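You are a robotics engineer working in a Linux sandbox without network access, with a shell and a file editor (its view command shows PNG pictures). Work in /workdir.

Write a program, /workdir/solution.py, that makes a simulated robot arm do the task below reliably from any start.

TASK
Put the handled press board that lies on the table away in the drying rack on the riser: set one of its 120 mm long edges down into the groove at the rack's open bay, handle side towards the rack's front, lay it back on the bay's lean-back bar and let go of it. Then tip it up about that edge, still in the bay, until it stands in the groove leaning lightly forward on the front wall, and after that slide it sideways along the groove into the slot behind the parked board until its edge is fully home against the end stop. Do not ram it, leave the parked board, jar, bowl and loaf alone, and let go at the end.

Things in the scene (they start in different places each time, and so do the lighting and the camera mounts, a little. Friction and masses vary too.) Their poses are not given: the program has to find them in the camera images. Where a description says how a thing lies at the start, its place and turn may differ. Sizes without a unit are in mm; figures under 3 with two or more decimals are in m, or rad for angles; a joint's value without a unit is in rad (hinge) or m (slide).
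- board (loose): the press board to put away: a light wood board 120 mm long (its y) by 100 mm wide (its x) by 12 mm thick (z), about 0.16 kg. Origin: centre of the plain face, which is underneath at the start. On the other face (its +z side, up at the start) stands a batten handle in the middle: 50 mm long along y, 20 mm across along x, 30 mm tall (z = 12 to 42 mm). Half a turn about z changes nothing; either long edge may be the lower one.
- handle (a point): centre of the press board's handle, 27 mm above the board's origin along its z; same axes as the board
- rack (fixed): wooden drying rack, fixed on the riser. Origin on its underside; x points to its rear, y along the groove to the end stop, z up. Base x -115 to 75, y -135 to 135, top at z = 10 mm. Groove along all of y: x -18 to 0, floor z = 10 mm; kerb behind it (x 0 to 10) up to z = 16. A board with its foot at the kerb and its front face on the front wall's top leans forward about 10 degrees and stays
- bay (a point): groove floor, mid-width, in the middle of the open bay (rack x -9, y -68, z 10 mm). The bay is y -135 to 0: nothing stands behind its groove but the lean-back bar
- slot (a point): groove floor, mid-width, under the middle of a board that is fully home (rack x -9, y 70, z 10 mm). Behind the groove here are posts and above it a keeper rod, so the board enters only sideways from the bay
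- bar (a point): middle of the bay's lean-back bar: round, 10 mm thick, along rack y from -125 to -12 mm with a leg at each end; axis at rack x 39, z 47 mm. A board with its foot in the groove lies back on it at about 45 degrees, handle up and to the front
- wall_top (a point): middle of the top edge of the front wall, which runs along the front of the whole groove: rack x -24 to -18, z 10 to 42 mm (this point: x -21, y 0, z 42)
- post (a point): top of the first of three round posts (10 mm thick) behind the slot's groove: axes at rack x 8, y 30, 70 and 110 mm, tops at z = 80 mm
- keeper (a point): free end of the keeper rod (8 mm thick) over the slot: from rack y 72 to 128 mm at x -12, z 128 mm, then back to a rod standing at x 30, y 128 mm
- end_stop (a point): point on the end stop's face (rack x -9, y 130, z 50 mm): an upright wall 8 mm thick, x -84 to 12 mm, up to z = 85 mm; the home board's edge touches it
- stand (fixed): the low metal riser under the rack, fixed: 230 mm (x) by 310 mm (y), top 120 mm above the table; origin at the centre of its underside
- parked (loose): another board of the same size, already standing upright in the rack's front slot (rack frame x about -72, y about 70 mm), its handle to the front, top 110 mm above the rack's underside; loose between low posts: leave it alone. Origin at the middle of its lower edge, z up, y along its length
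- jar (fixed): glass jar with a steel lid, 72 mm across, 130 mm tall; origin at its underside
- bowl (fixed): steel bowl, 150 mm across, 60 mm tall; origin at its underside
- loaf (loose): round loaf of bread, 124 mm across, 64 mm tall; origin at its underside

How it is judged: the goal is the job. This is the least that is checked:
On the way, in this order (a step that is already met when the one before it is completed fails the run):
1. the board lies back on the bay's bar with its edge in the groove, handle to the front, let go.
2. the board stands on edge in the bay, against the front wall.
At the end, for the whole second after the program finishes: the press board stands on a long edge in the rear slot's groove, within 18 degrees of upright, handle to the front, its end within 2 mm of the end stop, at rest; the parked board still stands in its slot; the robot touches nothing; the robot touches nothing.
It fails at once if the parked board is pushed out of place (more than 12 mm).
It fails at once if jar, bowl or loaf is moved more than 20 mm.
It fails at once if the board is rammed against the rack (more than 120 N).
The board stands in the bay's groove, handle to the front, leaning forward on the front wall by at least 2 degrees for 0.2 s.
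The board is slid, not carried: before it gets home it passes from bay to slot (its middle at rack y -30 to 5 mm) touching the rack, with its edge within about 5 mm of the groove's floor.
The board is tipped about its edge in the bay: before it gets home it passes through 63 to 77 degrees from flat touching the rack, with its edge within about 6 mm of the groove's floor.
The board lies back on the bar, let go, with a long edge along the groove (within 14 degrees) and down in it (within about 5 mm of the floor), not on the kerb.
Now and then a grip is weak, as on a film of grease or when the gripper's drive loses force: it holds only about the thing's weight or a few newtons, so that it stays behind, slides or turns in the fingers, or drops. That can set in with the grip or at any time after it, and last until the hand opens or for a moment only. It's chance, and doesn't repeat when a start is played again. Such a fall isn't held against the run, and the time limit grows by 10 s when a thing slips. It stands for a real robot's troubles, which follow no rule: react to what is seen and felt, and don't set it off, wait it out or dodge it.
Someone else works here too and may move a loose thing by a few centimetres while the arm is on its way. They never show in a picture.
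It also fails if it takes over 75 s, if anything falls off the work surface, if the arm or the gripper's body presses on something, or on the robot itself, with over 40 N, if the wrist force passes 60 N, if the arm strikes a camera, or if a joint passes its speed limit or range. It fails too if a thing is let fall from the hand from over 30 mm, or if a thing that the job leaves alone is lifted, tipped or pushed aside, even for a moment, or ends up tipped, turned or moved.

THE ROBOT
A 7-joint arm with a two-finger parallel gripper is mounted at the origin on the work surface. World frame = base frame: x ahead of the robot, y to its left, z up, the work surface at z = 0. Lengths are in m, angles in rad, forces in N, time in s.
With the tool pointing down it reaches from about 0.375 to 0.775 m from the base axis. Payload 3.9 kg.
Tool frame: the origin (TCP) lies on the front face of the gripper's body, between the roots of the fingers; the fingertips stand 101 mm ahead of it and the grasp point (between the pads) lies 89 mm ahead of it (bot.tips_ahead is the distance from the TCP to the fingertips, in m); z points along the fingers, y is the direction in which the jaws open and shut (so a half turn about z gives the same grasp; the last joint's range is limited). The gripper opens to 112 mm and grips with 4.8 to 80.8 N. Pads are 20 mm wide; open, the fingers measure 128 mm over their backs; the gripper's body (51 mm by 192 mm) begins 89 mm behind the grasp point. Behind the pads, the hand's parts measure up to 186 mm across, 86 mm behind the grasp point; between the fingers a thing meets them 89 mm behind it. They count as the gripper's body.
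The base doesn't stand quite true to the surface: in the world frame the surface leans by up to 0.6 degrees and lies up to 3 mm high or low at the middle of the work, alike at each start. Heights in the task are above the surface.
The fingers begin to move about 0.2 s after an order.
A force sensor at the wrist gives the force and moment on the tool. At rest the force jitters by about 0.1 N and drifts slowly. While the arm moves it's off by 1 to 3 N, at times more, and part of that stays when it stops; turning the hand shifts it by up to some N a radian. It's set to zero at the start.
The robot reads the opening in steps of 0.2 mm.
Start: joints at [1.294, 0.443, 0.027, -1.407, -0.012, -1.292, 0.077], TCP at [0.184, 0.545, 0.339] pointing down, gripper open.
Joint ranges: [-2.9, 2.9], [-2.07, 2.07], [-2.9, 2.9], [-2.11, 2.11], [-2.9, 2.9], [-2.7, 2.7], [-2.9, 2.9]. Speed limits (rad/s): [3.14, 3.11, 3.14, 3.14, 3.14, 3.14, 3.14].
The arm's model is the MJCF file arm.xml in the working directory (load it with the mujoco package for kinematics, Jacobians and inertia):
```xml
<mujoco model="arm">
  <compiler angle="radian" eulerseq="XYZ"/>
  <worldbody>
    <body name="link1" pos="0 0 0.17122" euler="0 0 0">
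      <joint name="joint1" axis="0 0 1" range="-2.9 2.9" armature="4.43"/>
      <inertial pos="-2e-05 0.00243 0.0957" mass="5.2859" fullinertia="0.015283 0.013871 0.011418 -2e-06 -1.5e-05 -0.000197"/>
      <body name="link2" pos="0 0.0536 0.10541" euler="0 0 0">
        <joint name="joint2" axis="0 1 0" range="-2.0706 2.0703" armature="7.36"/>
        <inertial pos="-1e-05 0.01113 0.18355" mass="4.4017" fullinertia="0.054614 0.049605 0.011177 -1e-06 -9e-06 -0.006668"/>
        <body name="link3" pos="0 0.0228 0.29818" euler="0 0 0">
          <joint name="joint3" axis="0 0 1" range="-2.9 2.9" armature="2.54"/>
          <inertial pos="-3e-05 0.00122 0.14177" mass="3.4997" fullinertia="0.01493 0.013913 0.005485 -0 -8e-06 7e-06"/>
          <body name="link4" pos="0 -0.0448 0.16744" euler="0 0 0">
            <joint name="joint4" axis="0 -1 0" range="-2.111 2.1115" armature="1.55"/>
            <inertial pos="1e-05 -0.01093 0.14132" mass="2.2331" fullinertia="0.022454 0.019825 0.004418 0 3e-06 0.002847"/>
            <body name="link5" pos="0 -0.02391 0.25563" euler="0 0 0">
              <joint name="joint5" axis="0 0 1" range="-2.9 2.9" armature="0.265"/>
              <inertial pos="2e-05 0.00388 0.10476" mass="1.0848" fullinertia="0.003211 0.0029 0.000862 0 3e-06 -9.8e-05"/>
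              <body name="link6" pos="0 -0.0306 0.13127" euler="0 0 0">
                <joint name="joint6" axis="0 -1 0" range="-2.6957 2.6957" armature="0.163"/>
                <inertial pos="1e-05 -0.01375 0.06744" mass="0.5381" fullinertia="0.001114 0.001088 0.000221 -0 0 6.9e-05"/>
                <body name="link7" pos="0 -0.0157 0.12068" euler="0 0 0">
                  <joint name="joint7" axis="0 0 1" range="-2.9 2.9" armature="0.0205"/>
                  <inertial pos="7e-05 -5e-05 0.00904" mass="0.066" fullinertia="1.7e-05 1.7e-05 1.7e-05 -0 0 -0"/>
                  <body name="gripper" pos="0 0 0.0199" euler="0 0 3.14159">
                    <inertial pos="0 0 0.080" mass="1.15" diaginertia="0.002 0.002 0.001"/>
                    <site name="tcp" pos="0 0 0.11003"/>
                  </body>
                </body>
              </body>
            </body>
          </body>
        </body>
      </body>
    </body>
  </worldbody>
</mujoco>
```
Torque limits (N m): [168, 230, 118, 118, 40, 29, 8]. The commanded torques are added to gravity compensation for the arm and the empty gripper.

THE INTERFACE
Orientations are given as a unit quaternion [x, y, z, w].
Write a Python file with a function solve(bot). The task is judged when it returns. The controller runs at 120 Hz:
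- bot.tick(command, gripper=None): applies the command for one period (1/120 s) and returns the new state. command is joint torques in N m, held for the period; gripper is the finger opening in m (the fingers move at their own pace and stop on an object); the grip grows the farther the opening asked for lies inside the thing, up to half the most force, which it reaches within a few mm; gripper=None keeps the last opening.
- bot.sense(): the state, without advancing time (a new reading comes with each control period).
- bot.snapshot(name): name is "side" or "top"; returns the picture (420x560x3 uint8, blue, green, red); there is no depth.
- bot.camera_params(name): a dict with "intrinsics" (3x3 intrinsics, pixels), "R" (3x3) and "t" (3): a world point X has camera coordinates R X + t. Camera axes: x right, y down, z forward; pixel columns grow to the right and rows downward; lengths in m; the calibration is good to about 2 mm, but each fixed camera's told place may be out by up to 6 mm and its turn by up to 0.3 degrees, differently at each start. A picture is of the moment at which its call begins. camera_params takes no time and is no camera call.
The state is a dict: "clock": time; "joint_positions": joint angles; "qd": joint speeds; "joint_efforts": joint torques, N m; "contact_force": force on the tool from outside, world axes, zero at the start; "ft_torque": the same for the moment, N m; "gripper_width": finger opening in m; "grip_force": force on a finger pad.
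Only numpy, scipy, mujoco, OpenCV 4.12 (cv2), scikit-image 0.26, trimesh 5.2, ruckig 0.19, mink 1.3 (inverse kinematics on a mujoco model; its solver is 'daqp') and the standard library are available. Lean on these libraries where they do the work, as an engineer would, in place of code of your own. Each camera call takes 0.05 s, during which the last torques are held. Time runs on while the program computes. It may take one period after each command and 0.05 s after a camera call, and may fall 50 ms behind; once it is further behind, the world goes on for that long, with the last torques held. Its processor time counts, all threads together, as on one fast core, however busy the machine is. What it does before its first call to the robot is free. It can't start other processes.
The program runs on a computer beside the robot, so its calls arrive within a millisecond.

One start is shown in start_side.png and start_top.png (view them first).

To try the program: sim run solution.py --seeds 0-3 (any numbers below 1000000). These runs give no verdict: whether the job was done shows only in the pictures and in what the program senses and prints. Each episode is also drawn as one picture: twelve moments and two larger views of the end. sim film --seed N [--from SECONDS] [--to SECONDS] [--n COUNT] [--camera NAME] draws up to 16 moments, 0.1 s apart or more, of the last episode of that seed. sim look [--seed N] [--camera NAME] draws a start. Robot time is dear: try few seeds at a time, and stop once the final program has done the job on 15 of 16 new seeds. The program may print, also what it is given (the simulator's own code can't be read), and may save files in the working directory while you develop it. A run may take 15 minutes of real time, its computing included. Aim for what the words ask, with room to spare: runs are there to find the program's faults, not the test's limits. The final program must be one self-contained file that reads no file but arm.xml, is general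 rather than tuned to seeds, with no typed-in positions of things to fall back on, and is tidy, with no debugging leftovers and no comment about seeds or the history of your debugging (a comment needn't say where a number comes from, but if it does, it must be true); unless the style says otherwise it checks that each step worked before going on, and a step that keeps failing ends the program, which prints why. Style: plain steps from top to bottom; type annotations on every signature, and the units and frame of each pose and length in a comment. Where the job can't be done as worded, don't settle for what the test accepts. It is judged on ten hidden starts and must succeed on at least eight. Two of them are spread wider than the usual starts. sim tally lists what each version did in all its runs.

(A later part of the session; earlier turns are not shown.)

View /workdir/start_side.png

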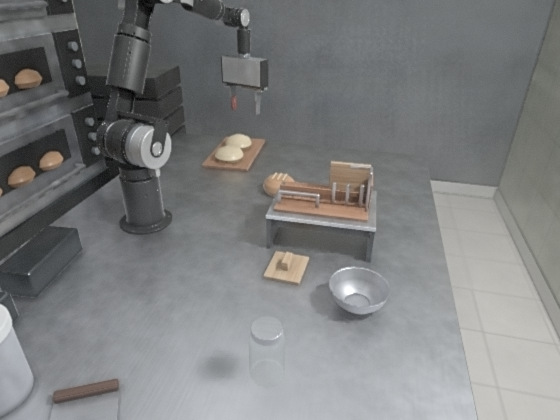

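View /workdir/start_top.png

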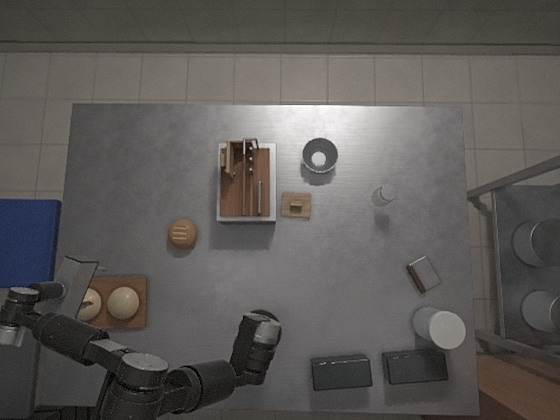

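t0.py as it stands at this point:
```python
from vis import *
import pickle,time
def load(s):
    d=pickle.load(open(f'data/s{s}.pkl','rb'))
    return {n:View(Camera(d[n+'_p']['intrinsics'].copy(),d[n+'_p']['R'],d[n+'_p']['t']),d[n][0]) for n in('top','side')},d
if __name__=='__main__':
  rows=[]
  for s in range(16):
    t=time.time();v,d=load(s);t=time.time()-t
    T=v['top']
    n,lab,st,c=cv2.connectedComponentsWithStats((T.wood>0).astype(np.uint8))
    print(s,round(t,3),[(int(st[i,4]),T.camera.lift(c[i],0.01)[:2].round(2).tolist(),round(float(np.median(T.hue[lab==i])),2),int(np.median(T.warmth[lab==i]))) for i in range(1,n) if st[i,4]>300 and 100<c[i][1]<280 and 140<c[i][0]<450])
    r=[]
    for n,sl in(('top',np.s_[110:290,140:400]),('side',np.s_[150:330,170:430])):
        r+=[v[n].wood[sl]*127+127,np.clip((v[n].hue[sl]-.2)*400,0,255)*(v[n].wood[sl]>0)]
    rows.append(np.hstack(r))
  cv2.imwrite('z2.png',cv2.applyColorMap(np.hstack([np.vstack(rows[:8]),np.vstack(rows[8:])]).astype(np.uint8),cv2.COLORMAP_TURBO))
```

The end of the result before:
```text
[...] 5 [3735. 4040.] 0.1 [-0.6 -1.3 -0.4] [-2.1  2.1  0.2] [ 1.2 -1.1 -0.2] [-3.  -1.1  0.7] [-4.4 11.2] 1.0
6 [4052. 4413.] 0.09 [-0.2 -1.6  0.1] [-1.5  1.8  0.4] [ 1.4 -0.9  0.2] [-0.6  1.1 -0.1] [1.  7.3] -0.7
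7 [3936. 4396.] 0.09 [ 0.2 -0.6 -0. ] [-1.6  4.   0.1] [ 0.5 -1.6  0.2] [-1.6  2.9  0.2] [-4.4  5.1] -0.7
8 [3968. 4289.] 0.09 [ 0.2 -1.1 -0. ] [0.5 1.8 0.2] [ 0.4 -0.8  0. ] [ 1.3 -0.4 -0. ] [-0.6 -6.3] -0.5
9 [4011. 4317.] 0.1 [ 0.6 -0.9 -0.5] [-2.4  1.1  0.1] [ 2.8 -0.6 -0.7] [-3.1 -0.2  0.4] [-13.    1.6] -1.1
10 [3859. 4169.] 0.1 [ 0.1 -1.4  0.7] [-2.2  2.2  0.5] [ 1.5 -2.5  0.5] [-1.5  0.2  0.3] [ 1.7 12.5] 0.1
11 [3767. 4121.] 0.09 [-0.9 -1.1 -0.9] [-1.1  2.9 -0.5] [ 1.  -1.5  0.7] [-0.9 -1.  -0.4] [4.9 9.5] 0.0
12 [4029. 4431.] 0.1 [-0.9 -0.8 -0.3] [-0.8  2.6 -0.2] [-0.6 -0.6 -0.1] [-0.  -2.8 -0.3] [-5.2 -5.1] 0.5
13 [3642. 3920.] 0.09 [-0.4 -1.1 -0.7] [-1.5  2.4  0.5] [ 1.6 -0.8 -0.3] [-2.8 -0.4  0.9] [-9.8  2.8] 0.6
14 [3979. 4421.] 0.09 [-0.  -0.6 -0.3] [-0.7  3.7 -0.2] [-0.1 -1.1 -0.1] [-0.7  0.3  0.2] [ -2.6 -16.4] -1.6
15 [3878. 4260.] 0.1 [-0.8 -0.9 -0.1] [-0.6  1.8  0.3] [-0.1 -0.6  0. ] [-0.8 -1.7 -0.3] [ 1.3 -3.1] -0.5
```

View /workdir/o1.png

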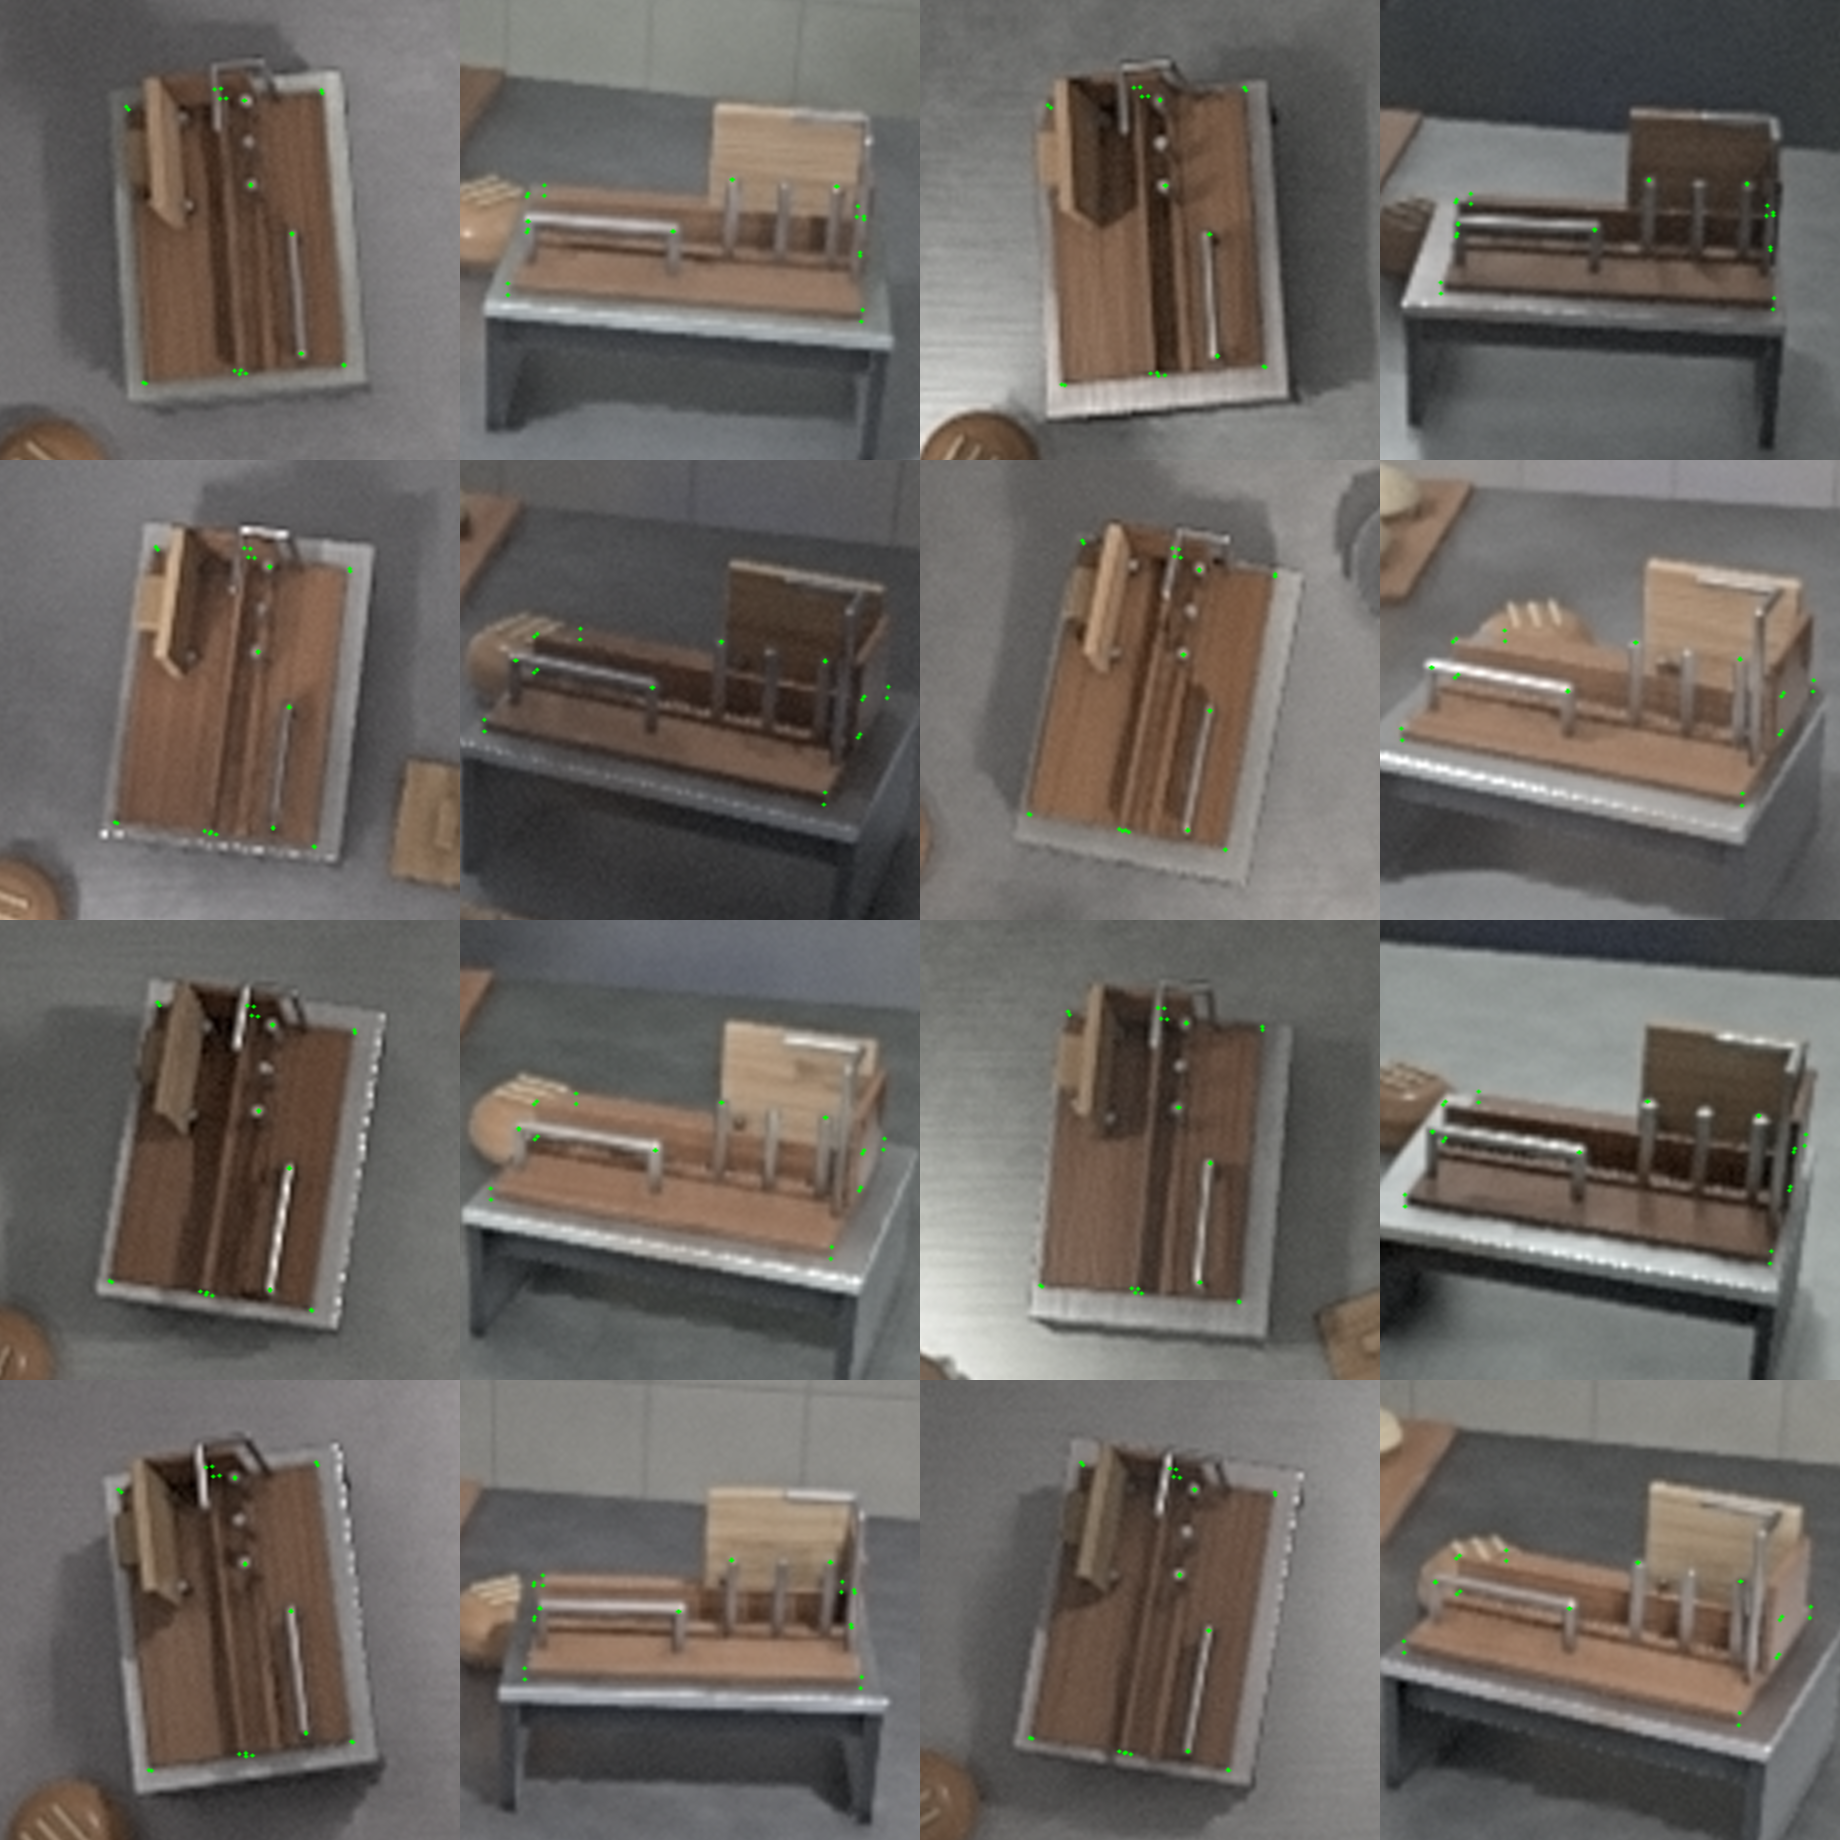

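```bash
cd /workdir; cat > t3.py <<'E'
exec(open('t2.py').read().split('tiles=[]')[0])
def ring_score(views,spots,r,h):
    angles = np.linspace(0.0, 2 * np.pi, 33)
    ring = np.column_stack([r * np.cos(angles), r * np.sin(angles), np.full(33, h)])
    total = np.ones(len(spots))
    for view in views:
        rim = view.sight(pose(spots), ring.astype(np.float32))[0]
        steps, slope = np.diff(rim, axis=1), lookup(view.slope, (rim[:, 1:] + rim[:, :-1]) / 2)
        steps/=np.linalg.norm(steps,axis=2,keepdims=True)
        across = np.abs(slope[..., 0] * steps[..., 1] - slope[..., 1] * steps[..., 0])
        along = np.abs(np.sum(slope*steps,axis=2))
        best=np.mean(np.sqrt(across)-np.sqrt(along),axis=1).reshape(shape)
        total = total+cv2.dilate(best,np.ones((3,3))).ravel()
    return total-1
tiles=[]
for s in range(16):
    v,d=load(s);T,S=v['top'],v['side']
    c=[search(lambda p:coarse(T,p),shifted(pose(c-[0,0,.01],(0,0,a+k))@pose((.02,0,0))),(.04,.04,.6),nop,25,36) for c,a in blobs(T,T.wood,.13,.03) for k in(0,np.pi)]
    sc,R=max(c,key=lambda x:x[0])
    _,Rf=search(lambda p:fine(T,p),shifted(R),(.008,.008,.06),nop,30)
    _,R3=search(lambda p:fine(S,p),shifted(Rf),(.04,.025),nop,25,40)
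    S.camera.K[:2,2]+=S.camera.project(R3[:3,3])-S.camera.project(Rf[:3,3])
    st=.005
    g=floor_grid(st);shape=(len(cells(WORK_AREA[1],st)),-1);l=apply(np.linalg.inv(Rf),g);free=(np.abs(l[:,0]+.02)>.14)|(np.abs(l[:,1])>.18)
    o=[];P=[]
    t=time.time()
    for r,h in((.075,.06),(.036,.13)):
        js=ring_score([T,S],g,r,h)*free;J=g[js.argmax()];dd=np.linalg.norm(g-J,axis=1)
        o+=[J[:2].round(3),js.max().round(2),js[dd>.03].max().round(2)];free&=dd>.1;P.append((J,r,h))
    print(s,*o,time.time()-t)
    im=cv2.resize(d['top'][0],None,fx=2,fy=2)
    for J,r,h in P:
        p=T.camera.project(J+[0,0,h])*2;cv2.circle(im,tuple(p.astype(int)),int(r*530+5),(0,0,255))
    tiles.append(im[220:560,400:850])
cv2.imwrite(f'o0.png',np.vstack([np.hstack(tiles[4*i:4*i+4]) for i in range(4)]))
E
OMP_NUM_THREADS=1 python3 t3.py
```

View /workdir/o0.png

```text
Traceback (most recent call last):
  File "/workdir/t3.py", line 28, in <module>
    js=ring_score([T,S],g,r,h)*free;J=g[js.argmax()];dd=np.linalg.norm(g-J,axis=1)
       ~~~~~~~~~~^^^^^^^^^^^^^
  File "/workdir/t3.py", line 8, in ring_score
    steps, slope = np.diff(rim, axis=1), lookup(view.slope, (rim[:, 1:] + rim[:, :-1]) / 2)
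                                         ~~~~~~^^^^^^^^^^^^^^^^^^^^^^^^^^^^^^^^^^^^^^^^^^^^
  File "/workdir/vis.py", line 108, in lookup
    return cv2.remap(image, np.ascontiguousarray(pixels, np.float32), None, cv2.INTER_LINEAR)
           ~~~~~~~~~^^^^^^^^^^^^^^^^^^^^^^^^^^^^^^^^^^^^^^^^^^^^^^^^^^^^^^^^^^^^^^^^^^^^^^^^^
cv2.error: OpenCV(4.12.0) /io/opencv/modules/imgproc/src/imgwarp.cpp:1713: error: (-215:Assertion failed) dst.cols < SHRT_MAX && dst.rows < SHRT_MAX && src.cols < SHRT_MAX && src.rows < SHRT_MAX in function 'remap'
```

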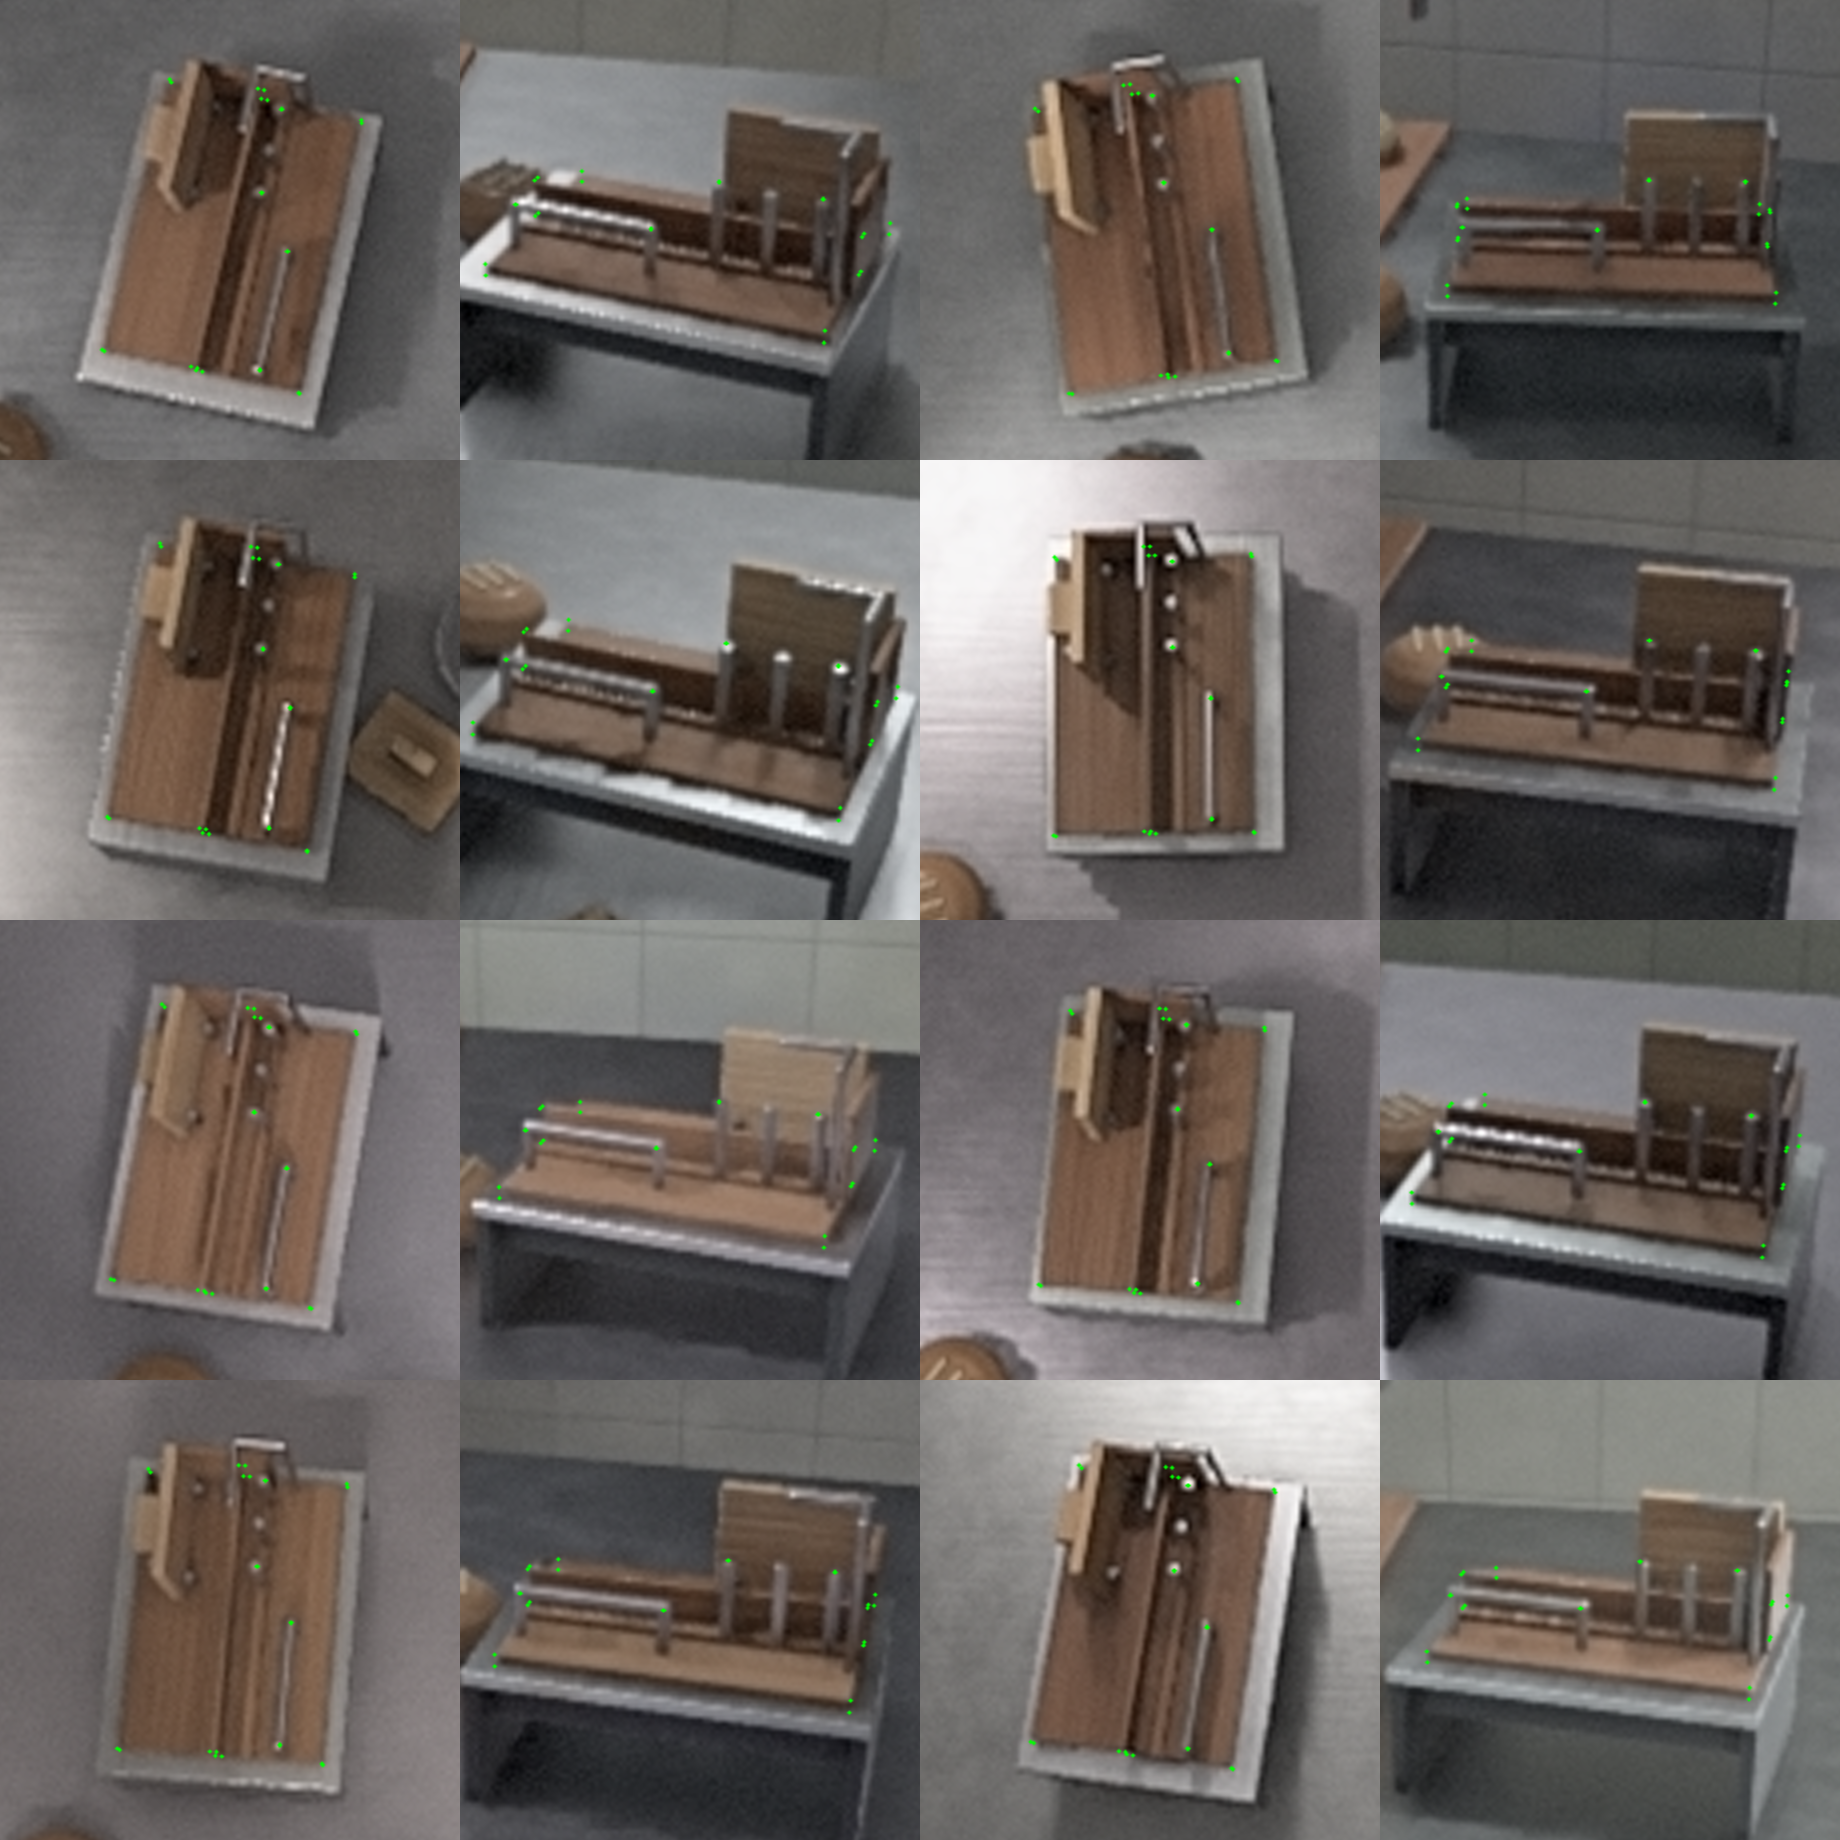

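```bash
cd /workdir; python3 - <<'E'
s=open('t3.py').read()
a=s.index('def ring_score');b=s.index('tiles=[]\nfor')
s=s[:a]+'''def ring_score(views,grid,radius,height):
    step=grid[0,1,0]-grid[0,0,0]
    span=np.arange(-round(radius/step)-3,round(radius/step)+4)*step
    offset=span[None,:]+1j*span[:,None]
    ring=np.exp(-0.5*((np.abs(offset)-radius)/step)**2)
    kernel=ring/ring.sum()*np.exp(2j*np.angle(offset))
    total=0
    for view in views:
        flat=lookup(view.light,view.camera.project(grid+[0,0,height]))
        dy,dx=np.gradient(flat)
        slope=dx+1j*dy
        field=slope**2/(np.abs(slope)**2+0.01**2)
        total=total+cv2.dilate(cv2.filter2D(field.real,cv2.CV_32F,kernel.real)+cv2.filter2D(field.imag,cv2.CV_32F,kernel.imag),np.ones((3,3)))
    return total.ravel()
'''+s[b:]
s=s.replace("st=.005","st=.003").replace("ring_score([T,S],g,r,h)","ring_score([T,S],g.reshape(*shape,3),r,h)")
open('t3.py','w').write(s)
E
OMP_NUM_THREADS=1 python3 t3.py
```

View /workdir/o0.png

```text
0 [ 0.653 -0.346] 1.28 0.93 [ 0.512 -0.472] 1.11 0.84 0.055932044982910156
1 [ 0.707 -0.217] 1.22 0.77 [0.23  0.269] 0.93 0.9 0.052057743072509766
2 [ 0.662 -0.259] 1.24 0.78 [0.35  0.332] 0.84 0.72 0.053563594818115234
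3 [ 0.677 -0.331] 1.33 0.7 [ 0.485 -0.433] 0.8 0.71 0.05289721488952637
4 [ 0.671 -0.223] 1.32 0.71 [ 0.566 -0.406] 0.7 0.67 0.05400586128234863
5 [ 0.689 -0.283] 1.27 0.85 [0.347 0.281] 0.86 0.84 0.05414628982543945
6 [ 0.656 -0.217] 1.36 0.88 [ 0.464 -0.421] 0.85 0.65 0.052835941314697266
7 [ 0.686 -0.274] 1.33 0.83 [ 0.479 -0.412] 1.01 0.73 0.05312180519104004
8 [ 0.668 -0.229] 1.32 0.67 [ 0.503 -0.403] 0.78 0.75 0.053273677825927734
9 [ 0.656 -0.292] 1.29 0.94 [ 0.476 -0.403] 0.99 0.77 0.05207180976867676
10 [ 0.716 -0.265] 1.17 0.76 [ 0.491 -0.439] 1.1 0.7 0.05252814292907715
11 [ 0.647 -0.232] 1.27 0.79 [ 0.53  -0.445] 0.87 0.7 0.05334830284118652
12 [ 0.683 -0.205] 1.11 0.75 [ 0.512 -0.388] 0.78 0.76 0.05275416374206543
13 [ 0.674 -0.322] 1.35 0.9 [0.386 0.314] 0.81 0.8 0.05452752113342285
14 [ 0.632 -0.283] 1.49 0.61 [ 0.422 -0.373] 0.91 0.71 0.05510687828063965
15 [ 0.716 -0.313] 1.31 0.66 [0.197 0.446] 0.71 0.71 0.0558476448059082
```

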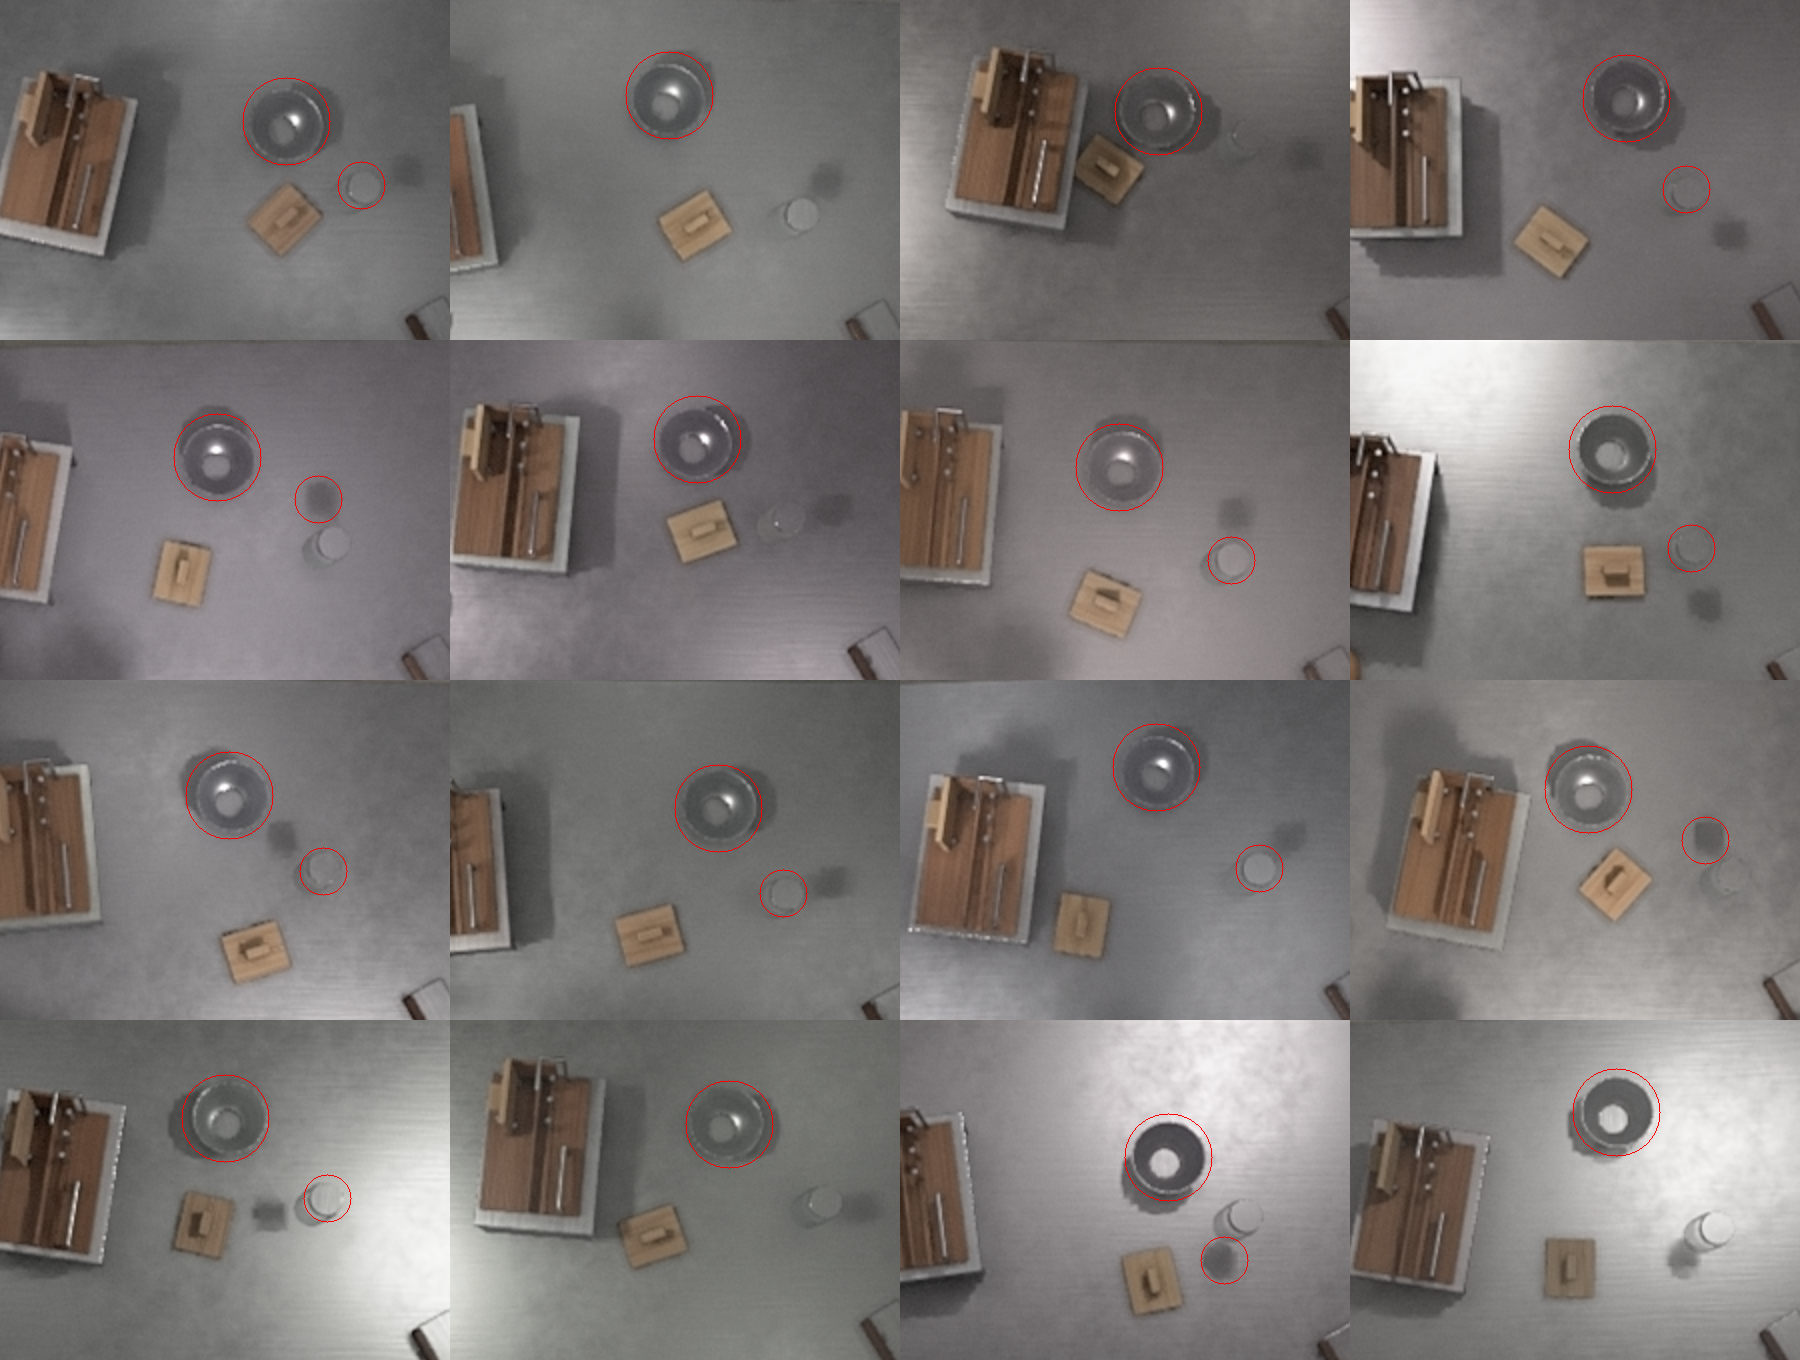

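```bash
cd /workdir; sed -i 's/^    total=0/    total=1/; s/total=total+cv2.dilate(\(.*\)$/total=total*np.maximum(0,cv2.dilate(\1)/; s/(.036,.13)/(RR,.13)/; s/^tiles=\[\]$/tiles=[];import sys;RR=float(sys.argv[1])/' t3.py
sed -i 's/^    o=\[\];P=\[\]/    o=[];P=[];free\&=(lookup(T.wood,T.camera.project(g.reshape(*shape,3)+[0,0,.1])).ravel()<0)/' t3.py
for r in .029 .034 .0315; do OMP_NUM_THREADS=1 python3 t3.py $r | cut -d']' -f2,3; echo; done
```

View /workdir/o0.png

```text
 0.41 0.2 [ 0.509 -0.478] 0.61 0.18 0.053783416748046875
 0.37 0.1 [ 0.461 -0.46 ] 0.53 0.21 0.053261756896972656
 0.38 0.14 [ 0.599 -0.415] 0.16 0.08 0.053774356842041016
 0.44 0.12 [ 0.479 -0.433] 0.23 0.09 0.05330038070678711
 0.43 0.09 [ 0.482 -0.43 ] 0.22 0.06 0.05327343940734863
 0.4 0.16 [ 0.518 -0.448] 0.17 0.14 0.05407071113586426
 0.46 0.14 [ 0.464 -0.421] 0.37 0.11 0.0530552864074707
 0.44 0.08 [ 0.482 -0.412] 0.27 0.09 0.05644083023071289
 0.43 0.1 [ 0.509 -0.4  ] 0.17 0.1 0.05574464797973633
 0.42 0.19 [ 0.476 -0.412] 0.41 0.21 0.054350852966308594
 0.34 0.11 [ 0.488 -0.439] 0.6 0.15 0.054682016372680664
 0.41 0.12 [ 0.533 -0.439] 0.15 0.13 0.054024696350097656
 0.3 0.11 [ 0.497 -0.283] 0.2 0.17 0.05708003044128418
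 0.44 0.19 [ 0.5   -0.487] 0.3 0.1 0.05421113967895508
 0.55 0.09 [ 0.428 -0.37 ] 0.36 0.14 0.05389761924743652
 0.42 0.08 [ 0.467 -0.478] 0.26 0.1 0.05453920364379883

 0.41 0.2 [ 0.509 -0.472] 0.41 0.17 0.05610466003417969
 0.37 0.1 [ 0.458 -0.463] 0.25 0.19 0.05324125289916992
 0.38 0.14 [ 0.596 -0.412] 0.13 0.08 0.05336451530456543
 0.44 0.12 [ 0.482 -0.43 ] 0.15 0.08 0.05308961868286133
 0.43 0.09 [ 0.485 -0.427] 0.14 0.11 0.054457664489746094
 0.4 0.16 [ 0.518 -0.442] 0.21 0.13 0.0550074577331543
 0.46 0.14 [ 0.464 -0.421] 0.18 0.07 0.05444931983947754
 0.44 0.08 [ 0.482 -0.409] 0.24 0.11 0.0543215274810791
 0.43 0.1 [ 0.503 -0.403] 0.15 0.08 0.05290484428405762
 0.42 0.19 [ 0.473 -0.406] 0.27 0.15 0.054547786712646484
 0.34 0.11 [ 0.488 -0.436] 0.37 0.1 0.05372977256774902
 0.41 0.12 [ 0.53  -0.442] 0.16 0.14 0.05410170555114746
 0.3 0.11 [ 0.512 -0.394] 0.16 0.11 0.05476498603820801
 0.44 0.19 [ 0.506 -0.487] 0.18 0.11 0.05069899559020996
 0.55 0.09 [ 0.428 -0.37 ] 0.24 0.11 0.05158662796020508
 0.42 0.08 [ 0.47  -0.478] 0.16 0.08 0.052771568298339844

 0.41 0.2 [ 0.509 -0.475] 0.53 0.18 0.05456185340881348
 0.37 0.1 [ 0.461 -0.46 ] 0.42 0.21 0.05354595184326172
 0.38 0.14 [ 0.599 -0.415] 0.14 0.09 0.052764892578125
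 0.44 0.12 [ 0.479 -0.43 ] 0.2 0.1 0.05281496047973633
 0.43 0.09 [ 0.482 -0.43 ] 0.21 0.1 0.05327963829040527
 0.4 0.16 [ 0.518 -0.445] 0.22 0.13 0.05323290824890137
 0.46 0.14 [ 0.464 -0.418] 0.29 0.09 0.05307316780090332
 0.44 0.08 [ 0.482 -0.412] 0.27 0.1 0.05432558059692383
 0.43 0.1 [ 0.509 -0.403] 0.17 0.1 0.05425405502319336
 0.42 0.19 [ 0.473 -0.409] 0.33 0.18 0.055983781814575195
 0.34 0.11 [ 0.488 -0.439] 0.49 0.12 0.05100393295288086
 0.41 0.12 [ 0.533 -0.439] 0.16 0.13 0.05253958702087402
 0.3 0.11 [ 0.515 -0.394] 0.16 0.16 0.05370020866394043
 0.44 0.19 [ 0.503 -0.487] 0.24 0.11 0.05403017997741699
 0.55 0.09 [ 0.428 -0.37 ] 0.33 0.15 0.0529024600982666
 0.42 0.08 [ 0.47  -0.478] 0.19 0.09 0.05308103561401367
```

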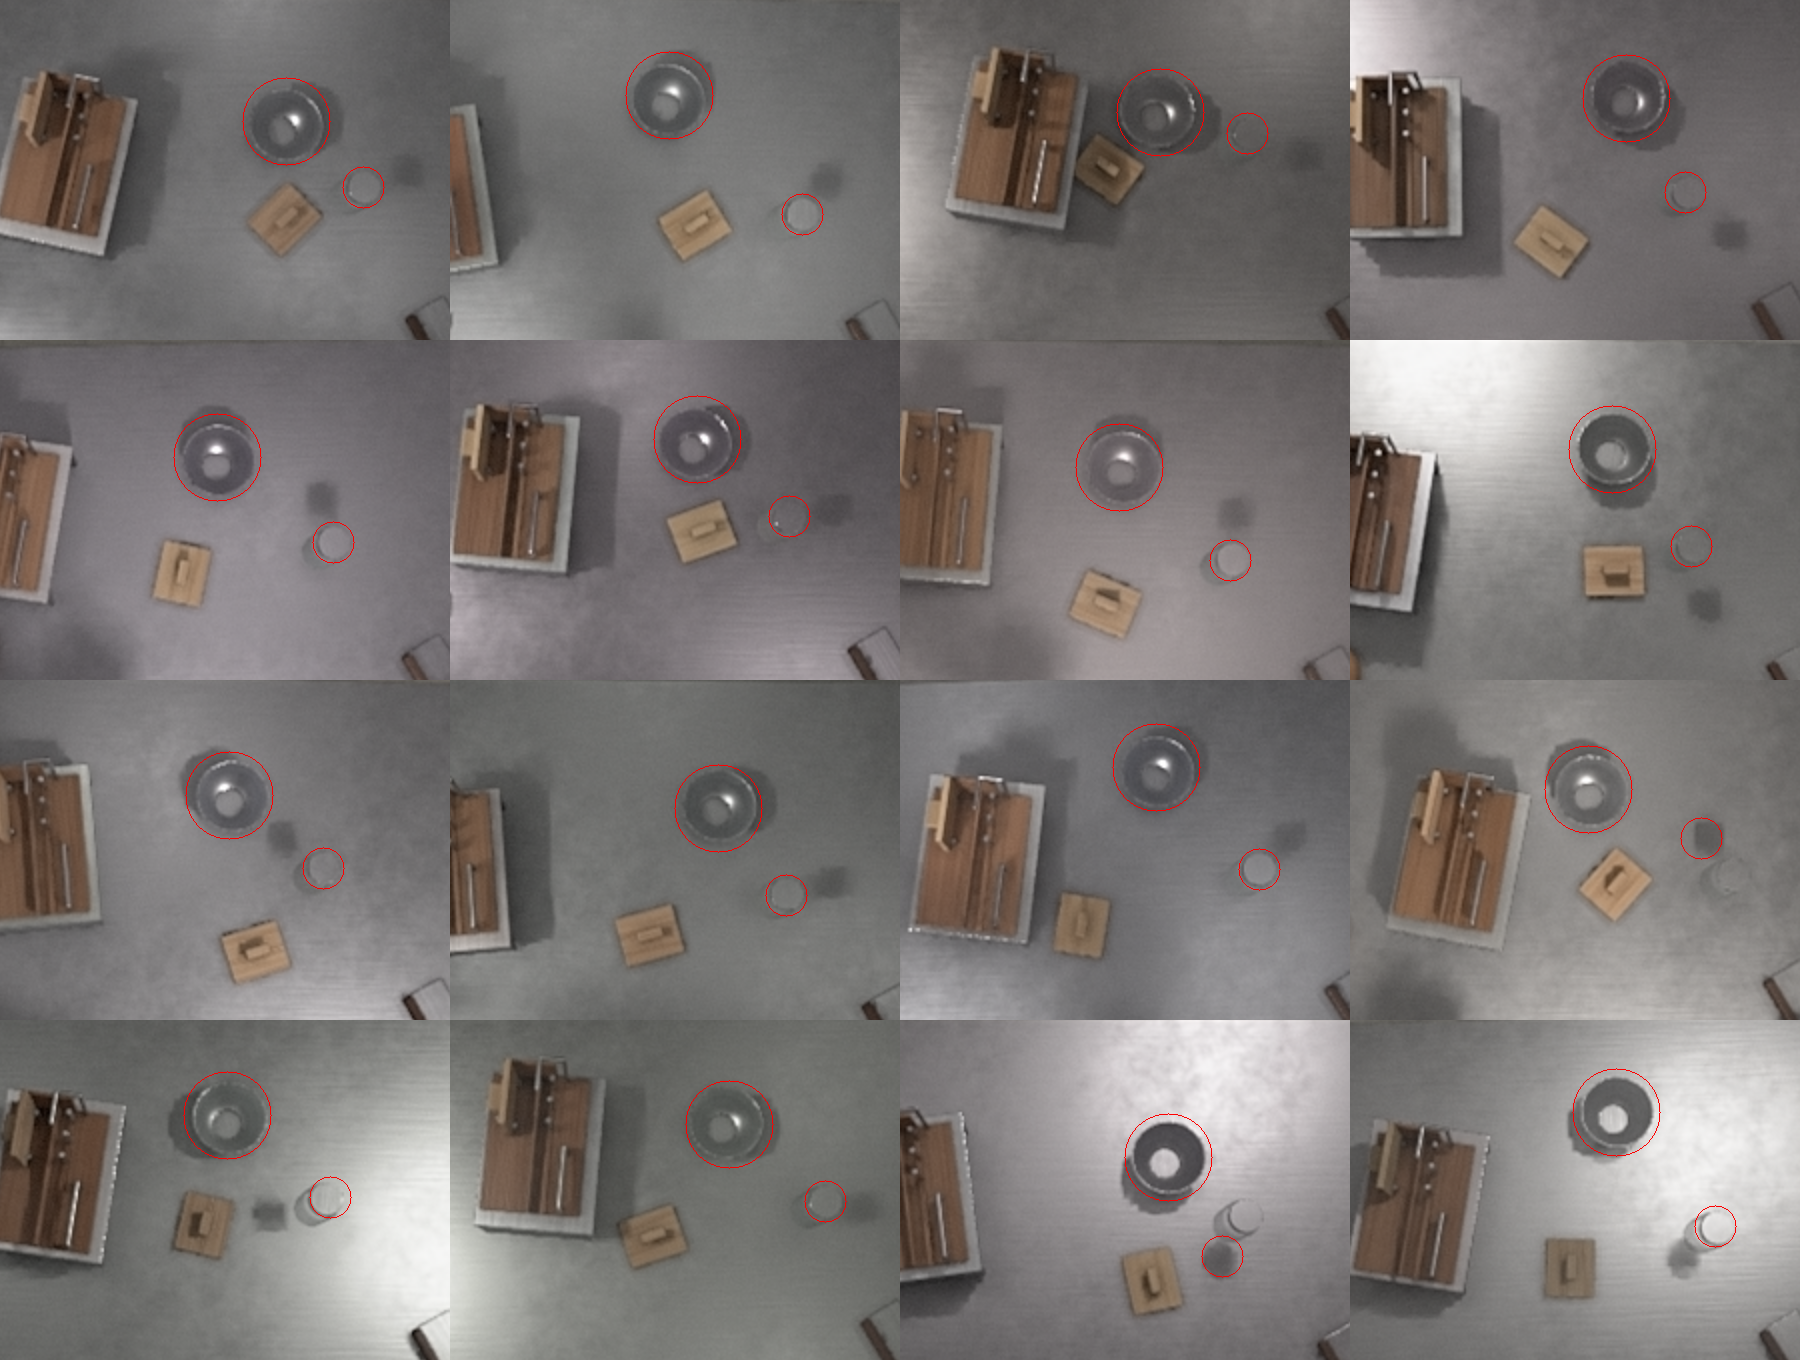

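```bash
cd /workdir; sed -i 's/flat=lookup(view.light,/flat=lookup(view.light-cv2.GaussianBlur(view.light,(0,0),float(sys.argv[2])),/; s/0.01\*\*2/float(sys.argv[3])**2/' t3.py; sed -i "s/d\[n\]\[0\]) for/np.mean(d[n],0)) for/" t0.py
for a in "1.5 .004" "1.5 .01" "3 .007"; do OMP_NUM_THREADS=1 python3 t3.py .03 $a | cut -d']' -f2,3 | cut -c1-42 > "r_$a"; done; paste r_*; rm r_*
```

```text
 0.39 0.11 [ 0.509 -0.478] 0.49 0.07 0.055	 0.31 0.09 [ 0.509 -0.478] 0.38 0.05 0.057	 0.42 0.16 [ 0.509 -0.478] 0.51 0.1 0.0581
 0.39 0.19 [ 0.461 -0.463] 0.43 0.05 0.056	 0.32 0.12 [ 0.461 -0.46 ] 0.32 0.04 0.059	 0.37 0.19 [ 0.461 -0.46 ] 0.48 0.09 0.059
 0.42 0.21 [ 0.593 -0.415] 0.18 0.07 0.056	 0.36 0.14 [ 0.596 -0.415] 0.12 0.05 0.059	 0.42 0.19 [ 0.596 -0.415] 0.16 0.09 0.058
 0.43 0.18 [ 0.479 -0.43 ] 0.24 0.07 0.057	 0.36 0.11 [ 0.479 -0.43 ] 0.15 0.04 0.058	 0.46 0.27 [ 0.479 -0.43 ] 0.24 0.07 0.058
 0.41 0.13 [ 0.482 -0.43 ] 0.2 0.05 0.0579	 0.3 0.08 [ 0.482 -0.43 ] 0.12 0.04 0.0598	 0.42 0.12 [ 0.482 -0.43 ] 0.22 0.09 0.057
 0.43 0.13 [ 0.515 -0.442] 0.21 0.07 0.055	 0.35 0.1 [ 0.515 -0.442] 0.15 0.05 0.0574	 0.46 0.18 [ 0.515 -0.442] 0.17 0.09 0.056
 0.4 0.22 [ 0.464 -0.421] 0.27 0.07 0.0553	 0.28 0.12 [ 0.464 -0.418] 0.18 0.04 0.057	 0.37 0.17 [ 0.464 -0.418] 0.31 0.09 0.058
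 0.48 0.2 [ 0.479 -0.412] 0.27 0.07 0.0535	 0.4 0.14 [ 0.479 -0.412] 0.19 0.04 0.0577	 0.5 0.27 [ 0.479 -0.412] 0.29 0.08 0.0598
 0.34 0.12 [ 0.515 -0.403] 0.16 0.07 0.055	 0.23 0.05 [ 0.509 -0.403] 0.08 0.03 0.057	 0.37 0.13 [ 0.509 -0.403] 0.17 0.07 0.061
 0.43 0.16 [ 0.476 -0.4  ] 0.28 0.07 0.055	 0.35 0.1 [ 0.476 -0.412] 0.2 0.05 0.05756	 0.45 0.18 [ 0.476 -0.412] 0.28 0.08 0.058
 0.35 0.16 [ 0.488 -0.439] 0.47 0.06 0.057	 0.27 0.09 [ 0.488 -0.439] 0.35 0.03 0.057	 0.35 0.18 [ 0.488 -0.439] 0.53 0.06 0.061
 0.36 0.11 [ 0.464 -0.493] 0.14 0.1 0.0560	 0.25 0.06 [ 0.464 -0.493] 0.07 0.05 0.057	 0.36 0.09 [ 0.464 -0.493] 0.14 0.13 0.056
 0.3 0.14 [ 0.515 -0.391] 0.19 0.07 0.0565	 0.22 0.07 [ 0.509 -0.382] 0.14 0.05 0.057	 0.3 0.1 [ 0.512 -0.388] 0.16 0.09 0.05619
 0.38 0.17 [ 0.497 -0.484] 0.25 0.07 0.056	 0.28 0.09 [ 0.5   -0.487] 0.18 0.05 0.057	 0.38 0.24 [ 0.5   -0.487] 0.27 0.07 0.056
 0.55 0.21 [ 0.506 -0.418] 0.19 0.13 0.057	 0.44 0.1 [ 0.506 -0.418] 0.13 0.09 0.0567	 0.58 0.23 [ 0.422 -0.364] 0.18 0.17 0.056
 0.52 0.17 [ 0.467 -0.481] 0.23 0.06 0.056	 0.41 0.1 [ 0.467 -0.481] 0.14 0.03 0.0577	 0.55 0.2 [ 0.467 -0.478] 0.24 0.07 0.0572
```

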